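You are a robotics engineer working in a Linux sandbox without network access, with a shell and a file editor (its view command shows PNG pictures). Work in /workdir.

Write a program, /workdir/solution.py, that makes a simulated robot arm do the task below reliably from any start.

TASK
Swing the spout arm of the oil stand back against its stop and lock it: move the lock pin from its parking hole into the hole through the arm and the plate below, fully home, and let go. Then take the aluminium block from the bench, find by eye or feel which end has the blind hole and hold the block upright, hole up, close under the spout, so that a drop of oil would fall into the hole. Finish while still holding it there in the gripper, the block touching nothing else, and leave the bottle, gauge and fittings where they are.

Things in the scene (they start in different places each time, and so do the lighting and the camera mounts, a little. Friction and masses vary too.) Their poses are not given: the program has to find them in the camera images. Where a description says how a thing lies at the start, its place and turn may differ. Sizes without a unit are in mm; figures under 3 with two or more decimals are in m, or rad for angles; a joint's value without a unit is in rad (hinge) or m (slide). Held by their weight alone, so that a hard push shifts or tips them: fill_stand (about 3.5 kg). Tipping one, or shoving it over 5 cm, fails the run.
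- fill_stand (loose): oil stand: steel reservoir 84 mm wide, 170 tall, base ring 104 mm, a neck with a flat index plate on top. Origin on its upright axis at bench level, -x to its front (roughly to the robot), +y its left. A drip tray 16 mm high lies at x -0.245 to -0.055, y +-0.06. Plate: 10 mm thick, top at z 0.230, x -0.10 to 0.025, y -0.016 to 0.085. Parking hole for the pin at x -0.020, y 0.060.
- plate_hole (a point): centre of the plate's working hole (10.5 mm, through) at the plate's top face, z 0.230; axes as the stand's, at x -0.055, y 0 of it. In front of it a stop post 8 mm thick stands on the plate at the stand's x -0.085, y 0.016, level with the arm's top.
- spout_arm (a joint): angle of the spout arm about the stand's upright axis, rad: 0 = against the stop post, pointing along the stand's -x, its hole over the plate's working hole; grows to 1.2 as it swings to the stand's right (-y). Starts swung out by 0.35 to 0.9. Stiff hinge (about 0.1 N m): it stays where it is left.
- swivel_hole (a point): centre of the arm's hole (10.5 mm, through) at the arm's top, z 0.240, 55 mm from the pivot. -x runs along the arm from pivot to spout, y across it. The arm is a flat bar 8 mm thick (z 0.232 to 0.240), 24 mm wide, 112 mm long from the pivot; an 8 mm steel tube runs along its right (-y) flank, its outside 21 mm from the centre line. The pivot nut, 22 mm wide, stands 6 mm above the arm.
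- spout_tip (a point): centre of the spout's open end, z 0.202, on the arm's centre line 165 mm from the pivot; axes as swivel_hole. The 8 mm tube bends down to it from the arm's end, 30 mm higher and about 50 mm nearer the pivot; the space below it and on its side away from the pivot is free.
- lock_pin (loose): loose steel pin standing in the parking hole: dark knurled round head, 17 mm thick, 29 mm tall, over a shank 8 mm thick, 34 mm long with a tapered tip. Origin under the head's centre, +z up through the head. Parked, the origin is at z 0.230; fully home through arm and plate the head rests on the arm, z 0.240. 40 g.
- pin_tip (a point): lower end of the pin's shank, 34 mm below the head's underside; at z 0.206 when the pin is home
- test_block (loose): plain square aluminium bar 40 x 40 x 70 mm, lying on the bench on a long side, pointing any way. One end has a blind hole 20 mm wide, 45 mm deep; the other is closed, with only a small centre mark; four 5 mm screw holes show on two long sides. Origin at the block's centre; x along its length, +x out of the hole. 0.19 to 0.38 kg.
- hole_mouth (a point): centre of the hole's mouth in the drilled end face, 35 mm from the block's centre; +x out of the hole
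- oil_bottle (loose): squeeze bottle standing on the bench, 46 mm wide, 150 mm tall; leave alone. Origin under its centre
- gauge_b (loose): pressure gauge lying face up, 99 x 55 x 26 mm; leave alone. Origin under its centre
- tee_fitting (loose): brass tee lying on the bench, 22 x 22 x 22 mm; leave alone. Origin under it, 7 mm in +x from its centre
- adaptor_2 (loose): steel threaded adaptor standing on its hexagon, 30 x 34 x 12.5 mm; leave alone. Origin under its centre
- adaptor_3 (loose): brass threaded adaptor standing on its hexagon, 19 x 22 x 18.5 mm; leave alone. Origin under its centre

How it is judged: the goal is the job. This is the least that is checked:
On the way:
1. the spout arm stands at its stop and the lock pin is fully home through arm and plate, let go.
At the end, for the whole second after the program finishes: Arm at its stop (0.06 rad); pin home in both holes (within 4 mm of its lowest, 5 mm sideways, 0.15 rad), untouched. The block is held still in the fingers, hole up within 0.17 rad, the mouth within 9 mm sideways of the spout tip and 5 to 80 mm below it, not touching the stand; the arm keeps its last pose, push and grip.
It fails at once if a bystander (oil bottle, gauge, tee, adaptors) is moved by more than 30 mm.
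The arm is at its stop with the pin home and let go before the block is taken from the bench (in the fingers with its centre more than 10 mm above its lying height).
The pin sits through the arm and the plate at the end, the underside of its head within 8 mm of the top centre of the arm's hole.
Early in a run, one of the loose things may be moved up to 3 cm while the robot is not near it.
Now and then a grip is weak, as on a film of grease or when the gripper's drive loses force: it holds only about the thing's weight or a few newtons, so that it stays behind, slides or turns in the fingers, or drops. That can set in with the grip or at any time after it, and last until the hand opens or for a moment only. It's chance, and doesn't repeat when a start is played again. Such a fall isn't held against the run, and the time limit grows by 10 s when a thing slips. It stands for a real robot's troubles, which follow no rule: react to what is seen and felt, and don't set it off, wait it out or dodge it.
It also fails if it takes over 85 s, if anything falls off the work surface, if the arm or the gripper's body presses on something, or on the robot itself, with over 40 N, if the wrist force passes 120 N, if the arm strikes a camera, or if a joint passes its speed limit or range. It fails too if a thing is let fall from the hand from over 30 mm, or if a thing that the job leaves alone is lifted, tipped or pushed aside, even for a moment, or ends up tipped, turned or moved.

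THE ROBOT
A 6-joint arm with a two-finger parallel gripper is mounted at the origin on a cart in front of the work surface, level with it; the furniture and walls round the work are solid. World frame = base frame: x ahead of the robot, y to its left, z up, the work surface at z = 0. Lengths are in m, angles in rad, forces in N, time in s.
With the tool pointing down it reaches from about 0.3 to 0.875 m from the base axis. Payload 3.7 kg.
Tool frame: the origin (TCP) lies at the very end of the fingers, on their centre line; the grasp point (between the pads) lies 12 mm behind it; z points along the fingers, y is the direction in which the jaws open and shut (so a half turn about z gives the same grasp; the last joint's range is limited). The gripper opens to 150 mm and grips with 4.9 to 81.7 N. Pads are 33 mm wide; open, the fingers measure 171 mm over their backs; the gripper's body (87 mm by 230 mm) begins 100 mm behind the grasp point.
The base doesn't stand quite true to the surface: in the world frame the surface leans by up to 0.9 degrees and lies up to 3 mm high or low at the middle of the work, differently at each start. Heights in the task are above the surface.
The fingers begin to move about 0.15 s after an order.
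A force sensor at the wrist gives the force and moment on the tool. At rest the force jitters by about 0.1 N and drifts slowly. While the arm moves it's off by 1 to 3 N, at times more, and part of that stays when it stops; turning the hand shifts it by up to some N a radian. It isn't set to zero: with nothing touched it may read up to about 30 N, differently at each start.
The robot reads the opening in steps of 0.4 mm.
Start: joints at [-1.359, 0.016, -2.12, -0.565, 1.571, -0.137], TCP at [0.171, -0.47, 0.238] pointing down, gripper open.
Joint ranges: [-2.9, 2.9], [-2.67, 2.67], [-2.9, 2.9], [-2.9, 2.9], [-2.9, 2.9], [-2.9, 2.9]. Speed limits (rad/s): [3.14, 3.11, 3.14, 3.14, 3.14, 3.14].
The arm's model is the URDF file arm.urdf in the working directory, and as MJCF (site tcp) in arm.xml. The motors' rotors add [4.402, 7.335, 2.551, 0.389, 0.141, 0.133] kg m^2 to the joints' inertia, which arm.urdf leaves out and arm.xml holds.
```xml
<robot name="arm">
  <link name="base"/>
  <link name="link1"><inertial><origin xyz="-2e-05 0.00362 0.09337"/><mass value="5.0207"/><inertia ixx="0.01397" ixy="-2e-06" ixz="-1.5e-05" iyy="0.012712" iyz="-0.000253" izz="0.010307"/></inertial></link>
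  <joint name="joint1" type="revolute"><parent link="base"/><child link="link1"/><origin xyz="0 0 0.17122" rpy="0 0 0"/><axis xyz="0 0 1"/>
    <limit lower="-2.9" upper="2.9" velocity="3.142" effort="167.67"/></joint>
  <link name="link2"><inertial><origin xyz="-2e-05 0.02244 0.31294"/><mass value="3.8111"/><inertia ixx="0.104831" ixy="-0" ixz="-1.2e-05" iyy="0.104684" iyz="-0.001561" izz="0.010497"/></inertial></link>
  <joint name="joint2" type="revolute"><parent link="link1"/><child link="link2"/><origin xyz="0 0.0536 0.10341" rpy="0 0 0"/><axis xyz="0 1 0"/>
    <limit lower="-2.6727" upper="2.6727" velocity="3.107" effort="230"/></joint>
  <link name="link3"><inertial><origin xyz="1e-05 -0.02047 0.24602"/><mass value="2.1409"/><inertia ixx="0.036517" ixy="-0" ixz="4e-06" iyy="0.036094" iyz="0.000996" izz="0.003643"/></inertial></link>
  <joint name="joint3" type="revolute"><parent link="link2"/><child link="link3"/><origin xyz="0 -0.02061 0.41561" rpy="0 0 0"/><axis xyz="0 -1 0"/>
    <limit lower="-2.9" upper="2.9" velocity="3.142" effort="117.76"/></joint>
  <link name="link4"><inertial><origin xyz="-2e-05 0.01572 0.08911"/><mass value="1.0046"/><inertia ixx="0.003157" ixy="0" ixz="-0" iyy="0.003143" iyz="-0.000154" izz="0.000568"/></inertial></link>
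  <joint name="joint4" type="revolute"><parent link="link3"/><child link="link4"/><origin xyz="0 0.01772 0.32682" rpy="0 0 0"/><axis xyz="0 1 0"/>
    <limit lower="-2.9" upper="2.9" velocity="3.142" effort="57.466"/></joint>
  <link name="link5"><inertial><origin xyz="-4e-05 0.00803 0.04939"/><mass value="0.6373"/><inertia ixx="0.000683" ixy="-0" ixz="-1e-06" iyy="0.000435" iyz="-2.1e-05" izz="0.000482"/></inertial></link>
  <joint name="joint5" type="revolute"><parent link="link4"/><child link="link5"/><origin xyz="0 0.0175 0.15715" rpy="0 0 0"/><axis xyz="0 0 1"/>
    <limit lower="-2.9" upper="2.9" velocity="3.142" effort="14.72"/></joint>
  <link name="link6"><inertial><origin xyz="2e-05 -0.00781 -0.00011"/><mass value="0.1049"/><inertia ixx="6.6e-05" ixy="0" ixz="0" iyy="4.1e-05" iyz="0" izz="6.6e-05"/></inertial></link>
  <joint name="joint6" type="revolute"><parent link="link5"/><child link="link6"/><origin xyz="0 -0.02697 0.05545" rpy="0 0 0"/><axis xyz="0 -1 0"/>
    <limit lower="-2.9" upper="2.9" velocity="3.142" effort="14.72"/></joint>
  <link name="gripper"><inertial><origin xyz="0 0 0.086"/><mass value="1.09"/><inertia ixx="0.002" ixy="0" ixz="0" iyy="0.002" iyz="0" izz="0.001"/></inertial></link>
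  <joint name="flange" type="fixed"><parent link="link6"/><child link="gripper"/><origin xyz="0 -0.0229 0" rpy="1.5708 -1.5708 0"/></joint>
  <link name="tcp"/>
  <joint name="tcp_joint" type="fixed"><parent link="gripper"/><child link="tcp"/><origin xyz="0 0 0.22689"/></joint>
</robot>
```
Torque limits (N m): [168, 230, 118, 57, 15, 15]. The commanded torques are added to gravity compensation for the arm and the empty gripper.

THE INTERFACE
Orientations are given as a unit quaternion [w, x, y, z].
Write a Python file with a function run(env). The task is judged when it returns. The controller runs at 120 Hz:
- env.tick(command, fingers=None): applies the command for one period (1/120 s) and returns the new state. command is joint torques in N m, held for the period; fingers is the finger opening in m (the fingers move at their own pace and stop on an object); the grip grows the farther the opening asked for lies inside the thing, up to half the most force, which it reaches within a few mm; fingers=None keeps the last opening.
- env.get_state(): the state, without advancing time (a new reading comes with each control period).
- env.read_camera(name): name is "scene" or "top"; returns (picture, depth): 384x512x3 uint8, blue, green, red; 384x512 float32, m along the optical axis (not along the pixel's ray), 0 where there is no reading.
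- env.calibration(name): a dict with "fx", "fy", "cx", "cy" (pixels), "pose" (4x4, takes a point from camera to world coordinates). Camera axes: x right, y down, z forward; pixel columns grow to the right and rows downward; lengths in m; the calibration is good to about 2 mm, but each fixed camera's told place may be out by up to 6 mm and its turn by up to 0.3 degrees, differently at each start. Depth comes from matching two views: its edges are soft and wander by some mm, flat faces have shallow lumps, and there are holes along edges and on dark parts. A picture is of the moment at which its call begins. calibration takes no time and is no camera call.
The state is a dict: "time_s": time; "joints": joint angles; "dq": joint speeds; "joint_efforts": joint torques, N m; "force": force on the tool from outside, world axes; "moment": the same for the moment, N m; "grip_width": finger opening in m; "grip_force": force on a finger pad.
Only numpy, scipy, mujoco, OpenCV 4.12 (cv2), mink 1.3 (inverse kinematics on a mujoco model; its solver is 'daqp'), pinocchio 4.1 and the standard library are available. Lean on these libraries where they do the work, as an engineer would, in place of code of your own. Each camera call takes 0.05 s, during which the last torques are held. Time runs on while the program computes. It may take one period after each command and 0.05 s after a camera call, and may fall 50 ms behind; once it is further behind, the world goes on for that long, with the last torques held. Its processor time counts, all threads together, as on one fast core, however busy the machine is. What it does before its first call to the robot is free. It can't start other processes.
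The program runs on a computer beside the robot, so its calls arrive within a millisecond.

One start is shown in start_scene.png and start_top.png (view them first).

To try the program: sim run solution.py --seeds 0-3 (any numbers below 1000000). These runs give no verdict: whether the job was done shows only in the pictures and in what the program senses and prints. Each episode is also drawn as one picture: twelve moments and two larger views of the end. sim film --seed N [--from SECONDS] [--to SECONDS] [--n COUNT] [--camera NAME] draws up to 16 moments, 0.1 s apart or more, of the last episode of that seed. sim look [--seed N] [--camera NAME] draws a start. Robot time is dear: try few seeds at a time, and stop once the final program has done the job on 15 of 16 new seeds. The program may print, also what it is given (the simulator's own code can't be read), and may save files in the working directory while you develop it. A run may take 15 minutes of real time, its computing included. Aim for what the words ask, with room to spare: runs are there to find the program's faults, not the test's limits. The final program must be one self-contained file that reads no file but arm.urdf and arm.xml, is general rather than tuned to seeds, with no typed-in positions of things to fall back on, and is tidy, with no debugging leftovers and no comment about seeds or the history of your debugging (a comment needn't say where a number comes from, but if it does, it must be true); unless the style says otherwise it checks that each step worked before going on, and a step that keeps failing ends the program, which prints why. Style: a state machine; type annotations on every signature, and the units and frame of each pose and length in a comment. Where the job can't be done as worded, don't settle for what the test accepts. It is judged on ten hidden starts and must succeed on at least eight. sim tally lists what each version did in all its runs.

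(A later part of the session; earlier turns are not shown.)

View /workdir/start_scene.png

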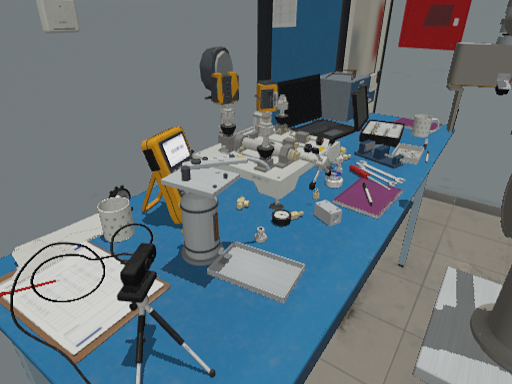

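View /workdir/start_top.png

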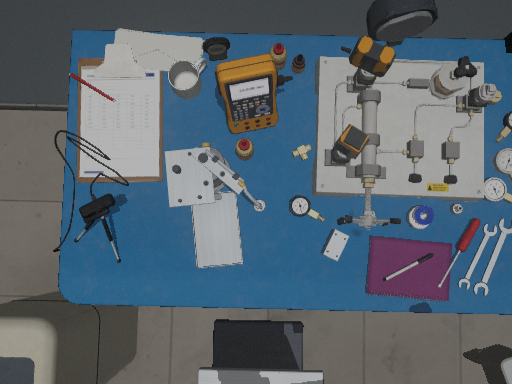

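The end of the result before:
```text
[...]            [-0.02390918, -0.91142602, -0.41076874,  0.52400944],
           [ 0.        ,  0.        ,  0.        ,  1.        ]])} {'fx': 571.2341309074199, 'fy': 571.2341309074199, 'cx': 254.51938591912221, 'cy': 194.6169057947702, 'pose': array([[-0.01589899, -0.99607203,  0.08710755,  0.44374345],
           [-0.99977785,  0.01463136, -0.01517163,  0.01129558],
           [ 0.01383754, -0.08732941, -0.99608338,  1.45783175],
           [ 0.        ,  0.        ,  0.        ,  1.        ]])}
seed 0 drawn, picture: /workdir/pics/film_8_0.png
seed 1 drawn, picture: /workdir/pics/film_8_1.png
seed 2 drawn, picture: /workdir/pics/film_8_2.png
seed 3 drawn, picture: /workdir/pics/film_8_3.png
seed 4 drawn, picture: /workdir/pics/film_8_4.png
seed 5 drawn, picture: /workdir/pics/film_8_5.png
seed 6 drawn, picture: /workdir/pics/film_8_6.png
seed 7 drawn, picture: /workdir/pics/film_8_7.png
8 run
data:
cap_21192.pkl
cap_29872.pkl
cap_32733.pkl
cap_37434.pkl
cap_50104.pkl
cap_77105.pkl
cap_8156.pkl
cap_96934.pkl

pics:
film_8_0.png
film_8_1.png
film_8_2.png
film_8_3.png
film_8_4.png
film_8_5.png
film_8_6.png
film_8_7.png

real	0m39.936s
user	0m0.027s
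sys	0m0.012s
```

```bash
cd /workdir; i=0; for n in 32733 8156 50104 21192 77105 96934 29872 37434; do mv data/cap_$n.pkl data/s$i.pkl; i=$((i+1)); done
cat > dev/v.py <<'E'
import pickle,numpy as np,cv2
D=[pickle.load(open(f'data/s{i}.pkl','rb')) for i in range(8)]
for n in ('top','scene'):
    ims=[d['f'][0][n][0] for d in D]+[D[0]['f'][0][n][0]*0]
    cv2.imwrite(f'/tmp/{n}.png',np.vstack([np.hstack(ims[i:i+3]) for i in (0,3,6)]))
def cloud(c,z):
    v,u=np.mgrid[:384,:512]; P=np.stack([(u-c['cx'])/c['fx']*z,(v-c['cy'])/c['fy']*z,z],-1)
    return P@c['pose'][:3,:3].T+c['pose'][:3,3]
o=[]
for n in ('top','scene'):
    z=D[0]['f'][0][n][1]; P=cloud(D[0][n],z)
    h=cv2.applyColorMap(np.clip((P[...,2]+.02)/.28*255,0,255).astype('u1'),cv2.COLORMAP_TURBO); h[z==0]=0
    o.append(cv2.resize(h[100:320,130:400],None,fx=4,fy=4,interpolation=0))
    z2=D[0]['f'][1][n][1]; m=(z>0)&(z2>0); print(n,np.percentile(abs(z-z2)[m],[50,90,99]), np.std(D[0]['f'][0][n][0].astype(float)-D[0]['f'][1][n][0]))
cv2.imwrite('/tmp/d.png',np.hstack(o))
E
python dev/v.py
```

View /tmp/top.png

View /tmp/scene.png

View /tmp/d.png

View /workdir/pics/film_8_0.png

```text
top [0.00393236 0.01165446 0.02555859] 1.713281444182119
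scene [0.00222713 0.01059561 0.02840134] 0.958390822914844
```

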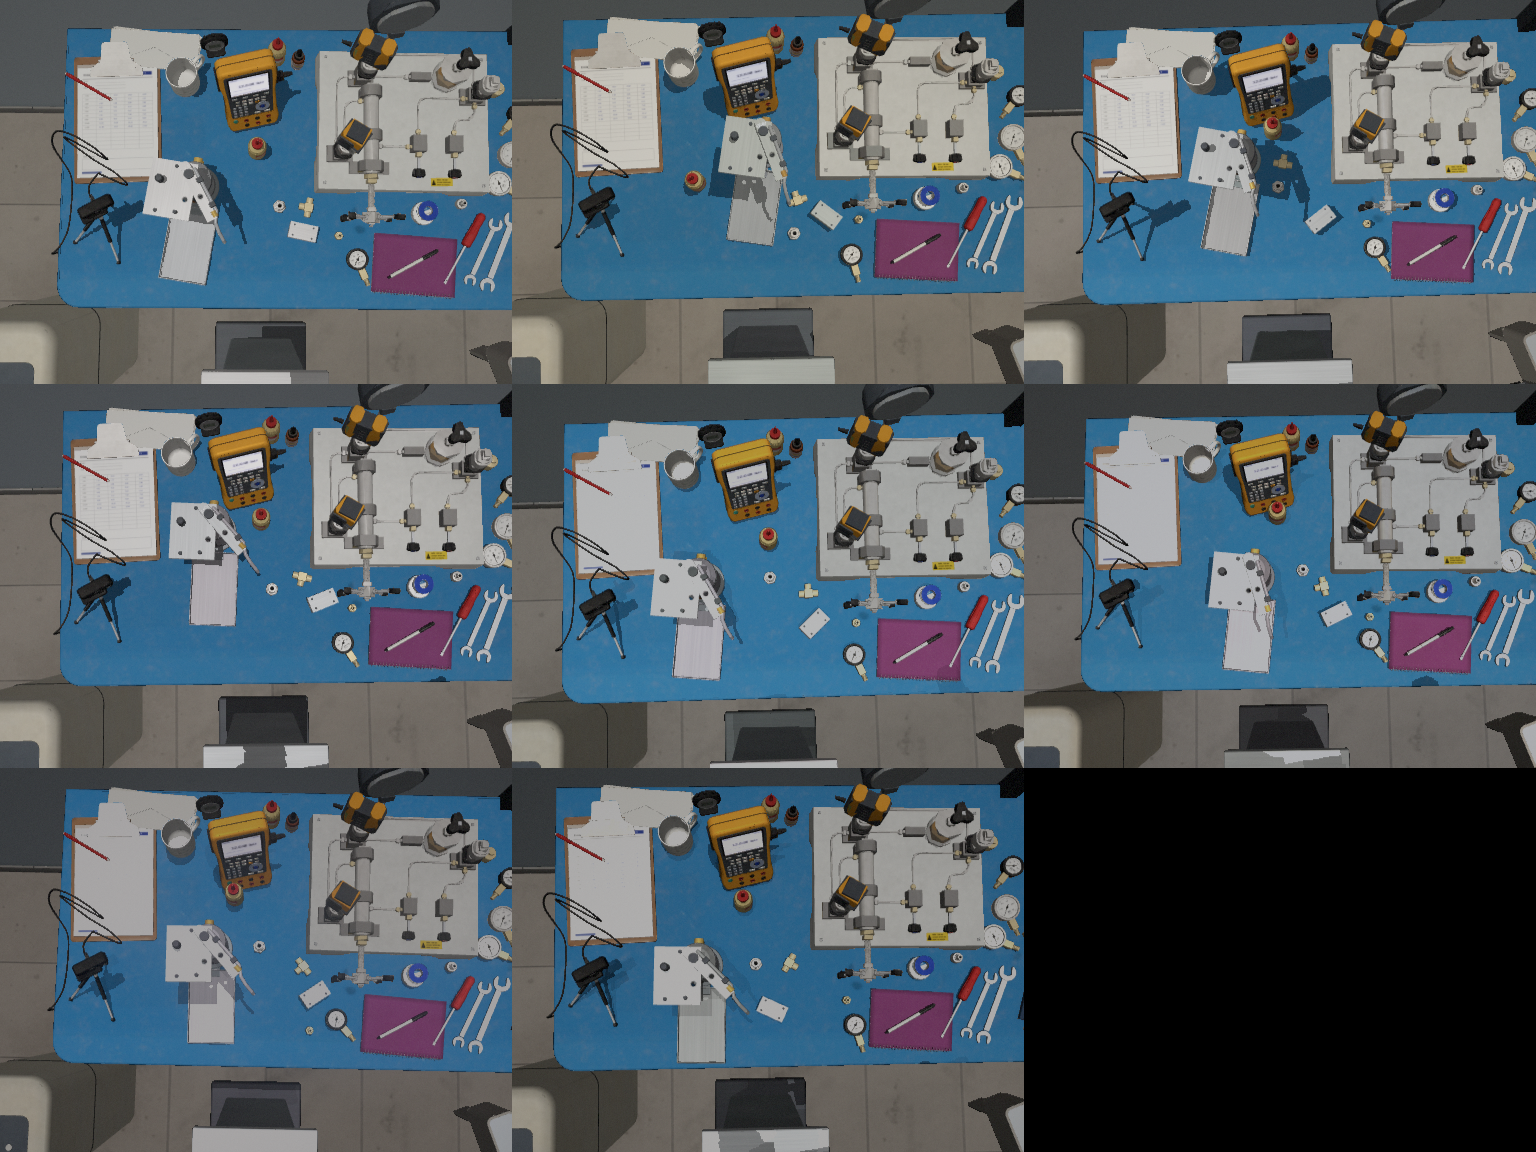

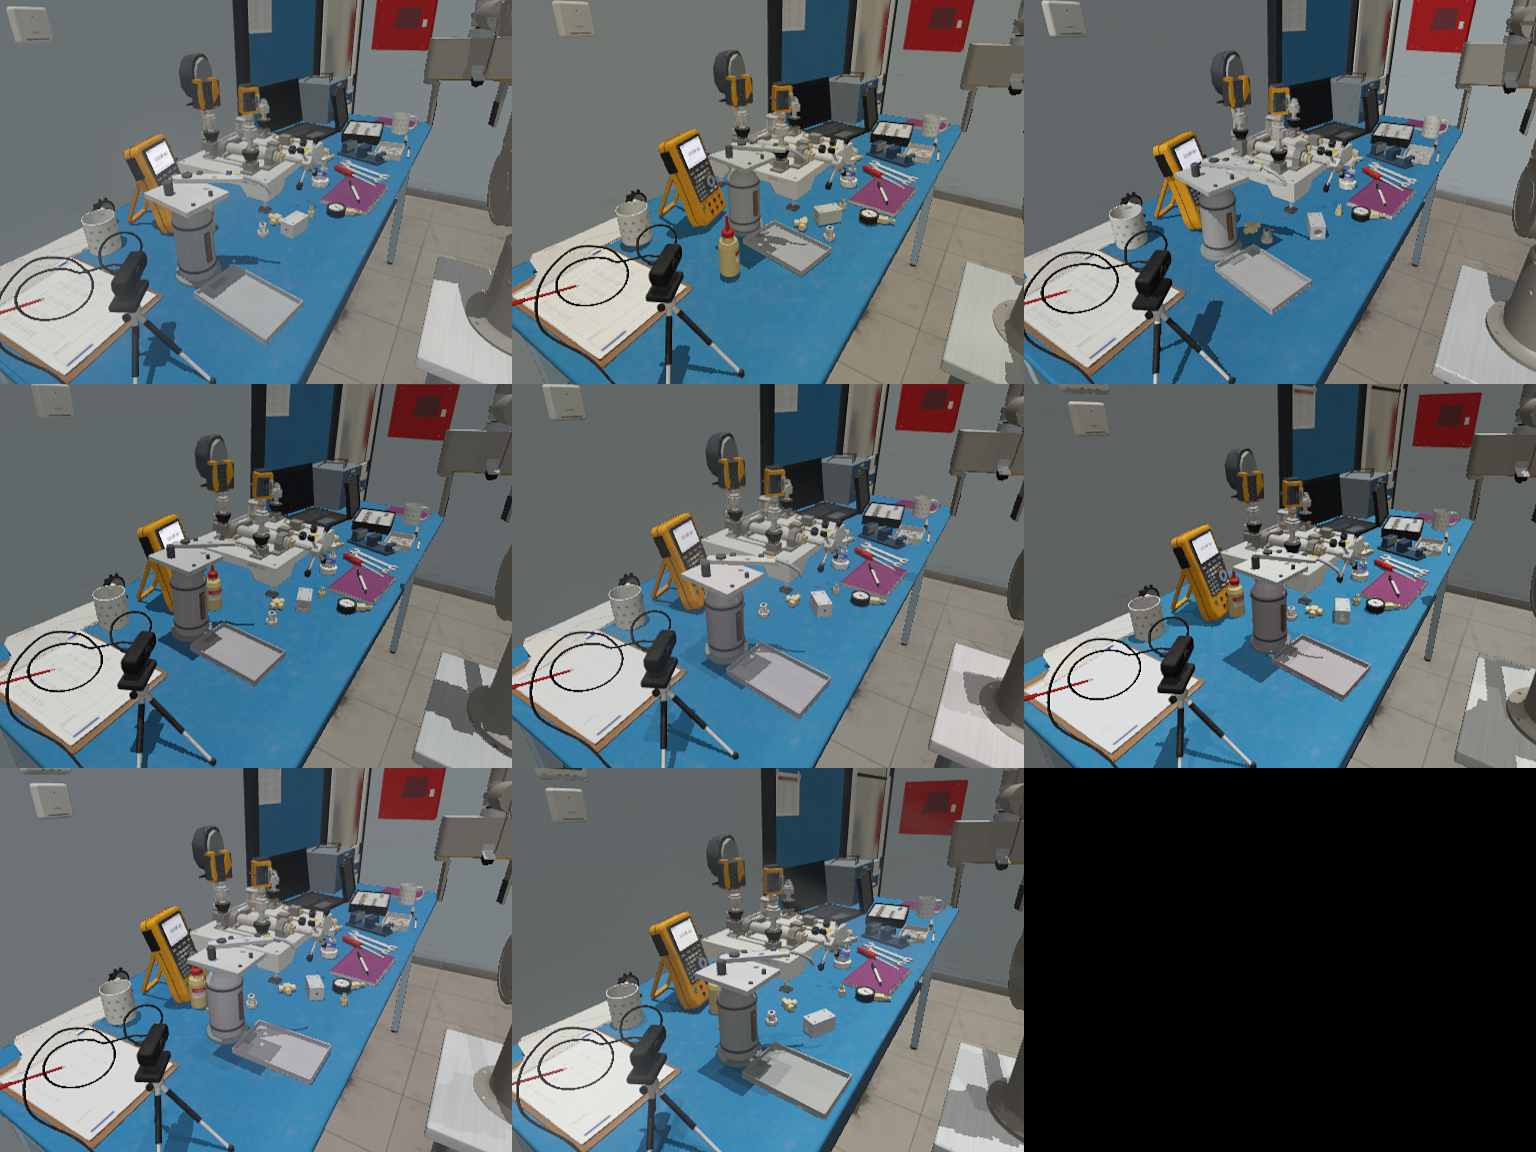

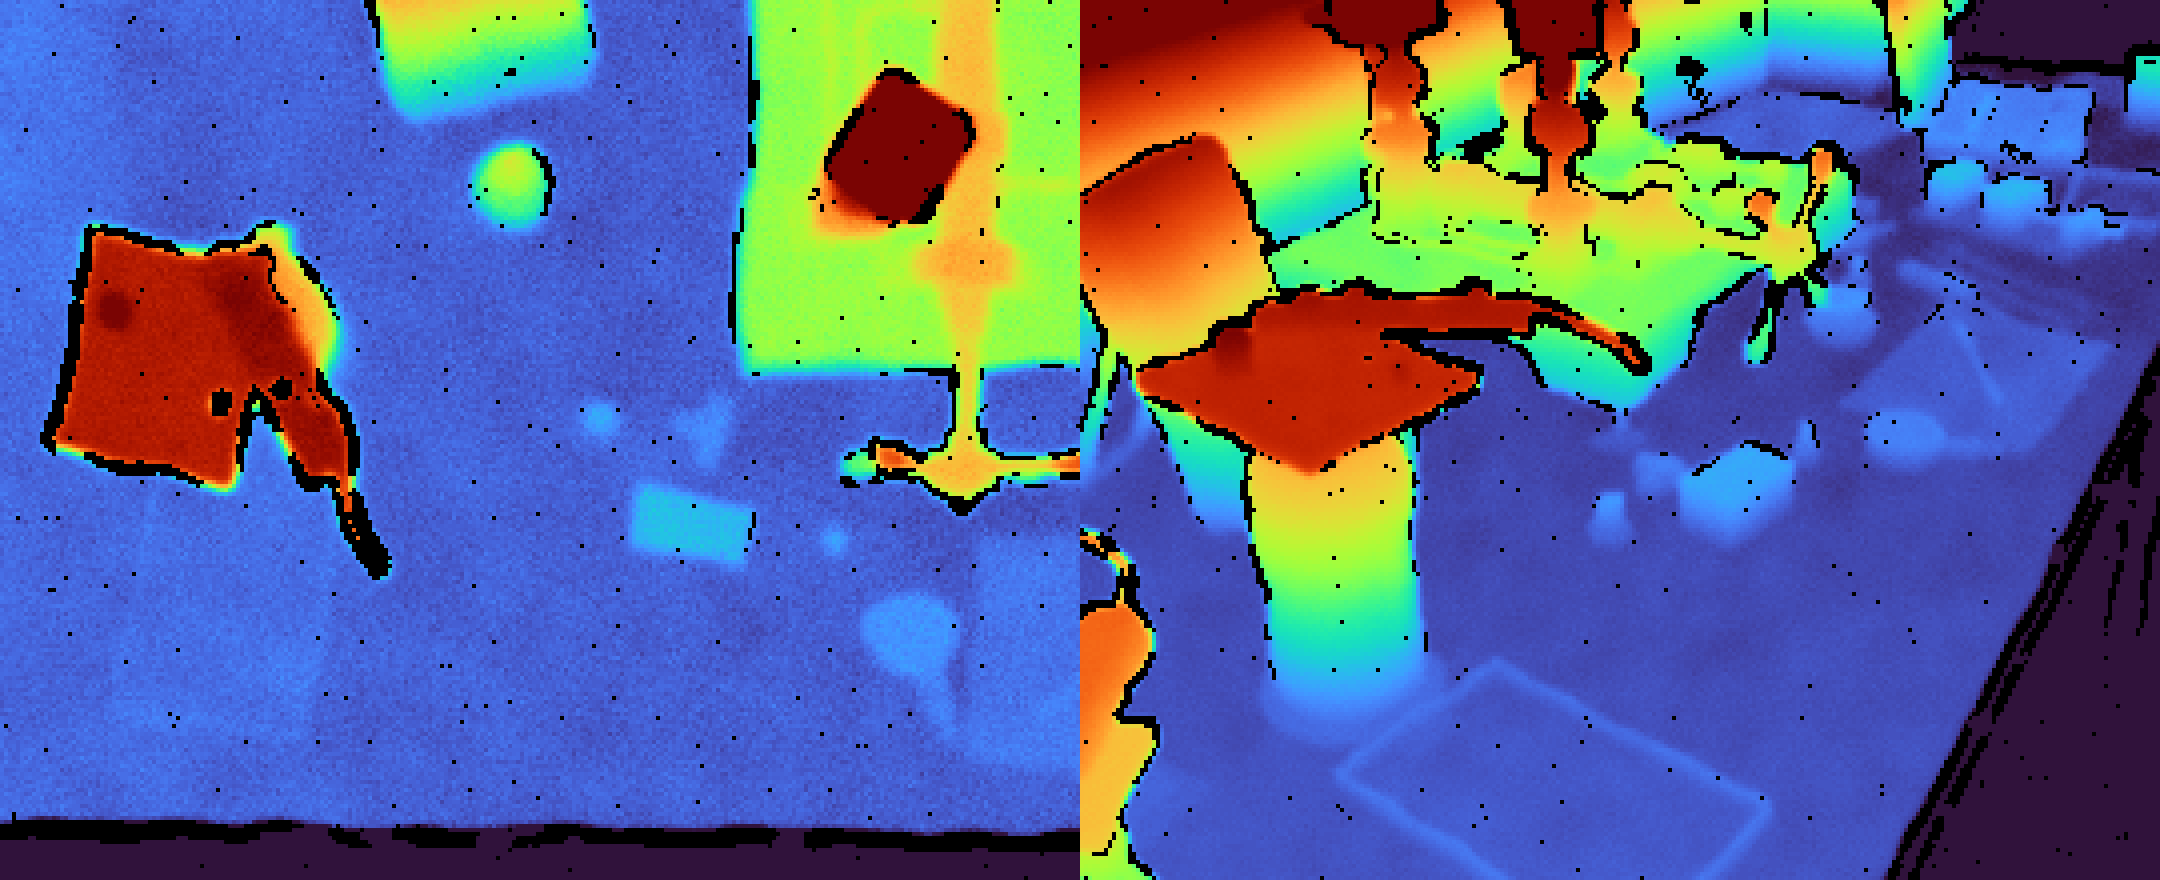

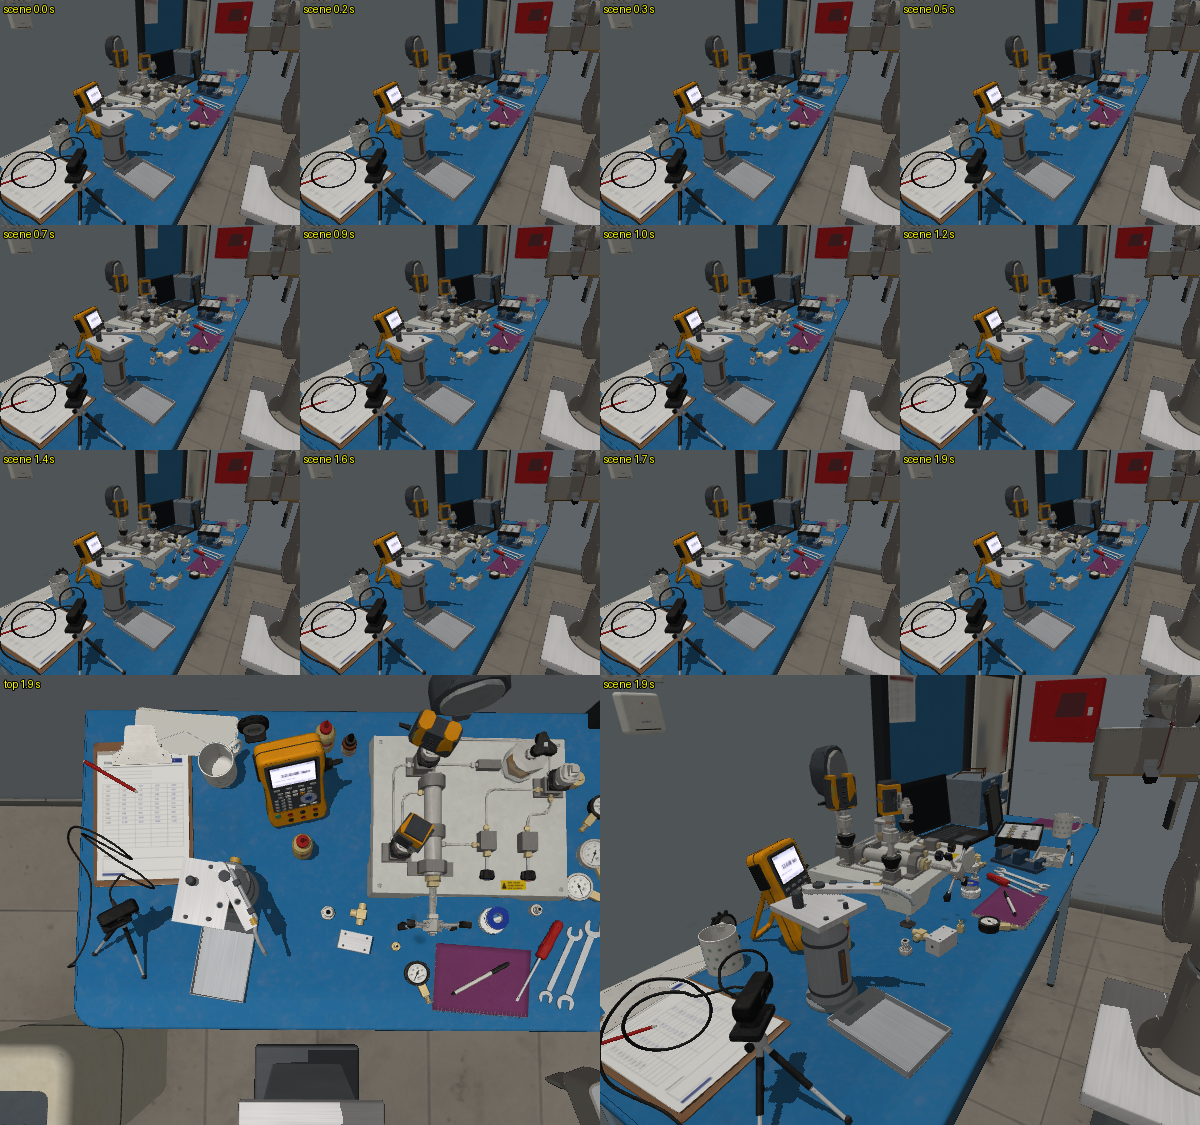

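```bash
cd /workdir; cat > dev/v2.py <<'E'
import pickle,numpy as np,cv2
D=[pickle.load(open(f'data/s{i}.pkl','rb')) for i in range(8)]
def cloud(c,z):
    v,u=np.mgrid[:384,:512]; P=np.stack([(u-c['cx'])/c['fx']*z,(v-c['cy'])/c['fy']*z,z],-1)
    return P@c['pose'][:3,:3].T+c['pose'][:3,3]
d=D[0]
H=np.full((200,250),-1.)
for n in ('top','scene'):
    z=np.median([f[n][1] for f in d['f']],0); P=cloud(d[n],z)[z>0]
    i=((1.05-P[:,0])/.004).astype(int); j=((.5-P[:,1])/.004).astype(int); m=(i>=0)&(i<200)&(j>=0)&(j<250)
    np.maximum.at(H,(i[m],j[m]),P[m,2])
h=cv2.applyColorMap(np.clip((H+.02)/.42*255,0,255).astype('u1'),cv2.COLORMAP_TURBO); h[H<-.5]=0
h=cv2.resize(h,None,fx=5,fy=5,interpolation=0)
for x in np.arange(.3,1.05,.1):
    r=int((1.05-x)/.004*5); cv2.line(h,(0,r),(1250,r),(255,255,255),1); cv2.putText(h,'%.1f'%x,(2,r-2),0,.5,(255,255,255))
for y in np.arange(-.4,.5,.1):
    r=int((.5-y)/.004*5); cv2.line(h,(r,0),(r,1000),(255,255,255),1); cv2.putText(h,'%.1f'%y,(r,12),0,.5,(255,255,255))
cv2.imwrite('/tmp/h.png',h)
np.set_printoptions(linewidth=200)
for i in range(70,170,5): print('%.2f'%(1.05-i*.004-.01), (H[i:i+5,140:225].reshape(5,-1,5).max((0,2))*1000).astype(int))
print(.5-np.arange(140,225,5)*.004-.01)
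c=[(185,195),(240,155),(205,165),(210,155),(180,210),(225,205),(205,195),(185,210)]
o=[cv2.resize(np.mean([f['top'][0] for f in d['f']],0).astype('u1')[v-50:v+50,u-50:u+50],None,fx=5,fy=5,interpolation=0) for d,(u,v) in zip(D,c)]
cv2.imwrite('/tmp/z.png',np.vstack([np.hstack(o[:4]),np.hstack(o[4:])]))
c=[(294,224),(315,214),(292,226),(304,215),(309,220),(318,226),(315,220),(307,254)]
o=[cv2.resize(np.mean([f['scene'][0] for f in d['f']],0).astype('u1')[v-20:v+20,u-20:u+20],None,fx=10,fy=10,interpolation=0) for d,(u,v) in zip(D,c)]
cv2.imwrite('/tmp/z2.png',np.vstack([np.hstack(o[:4]),np.hstack(o[4:])]))
E
python dev/v2.py
```

View /tmp/h.png

View /tmp/z.png

View /tmp/z2.png

```text
0.76 [ 14 118 108 117 117 126 152 177 166 169 155 116 115 118 127 126 116]
0.74 [ 13  15 825 116 116 779 821 233 738 195 161 118 118 131 136 137 123]
0.72 [  751   779   857   120   762   828   843   738 -1000   756   745   120   744   126   150   149   126]
0.70 [836 916 862 942 924 893 783 771 766 785 778 133 132 138 150 153 135]
0.68 [867 909 902 898 914 372 828 852 839 804 778 760 117 140 143 140 133]
0.66 [ 16 909 907 898 360 371 862 854 839 809 779 774 142 131 134 128 117]
0.64 [ 11 114 890 801 118 335 319 825 811 859 786 149 750 117 146 145 127]
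0.62 [ 10 809 807 118 120 790 121 120 824 163 773 118 745 118 145 145 118]
0.60 [810 872 832 792 117 806 119 803 152 779 780 118 119 116 129 119 117]
0.58 [913 905 856 806 376 375 375  14 372 370 774 105 362 362 363 110 363]
0.56 [906 913 843 356 376 371 376 376 355 369 768 366 364  30  26  34 367]
0.54 [346  27 298 305 348 353 352 364 337 170 770 209 206 176  48  41  45]
0.52 [276 761 802 770 760 760 760 758 758 758 774 206 202 364  22  18 356]
0.50 [280 830 798 834 822 760  38  19 264 141  18  20 367  20 364 359  17]
0.48 [ 49  53 799 798  15  23  29  21 263  11  20 364  25 358 357  23 344]
0.46 [275  15  40  35  14  13  14 325 341 346 352 351  23  21 346 349 310]
0.44 [276 276 749  10  13 332 332  38 361  37  22 309 324 316 258 257  32]
0.42 [261 271  13 360 274  12  13 279 358 330  20  22 262  22  31 253 250]
0.40 [ 15  14 301 275  13 278  12 276  31  28  21  21  28 259  26  23  22]
0.38 [725 725 271 734 733 729 731 731  20 721 732 735 727 258  23  24  24]
[-0.07 -0.09 -0.11 -0.13 -0.15 -0.17 -0.19 -0.21 -0.23 -0.25 -0.27 -0.29 -0.31 -0.33 -0.35 -0.37 -0.39]
```

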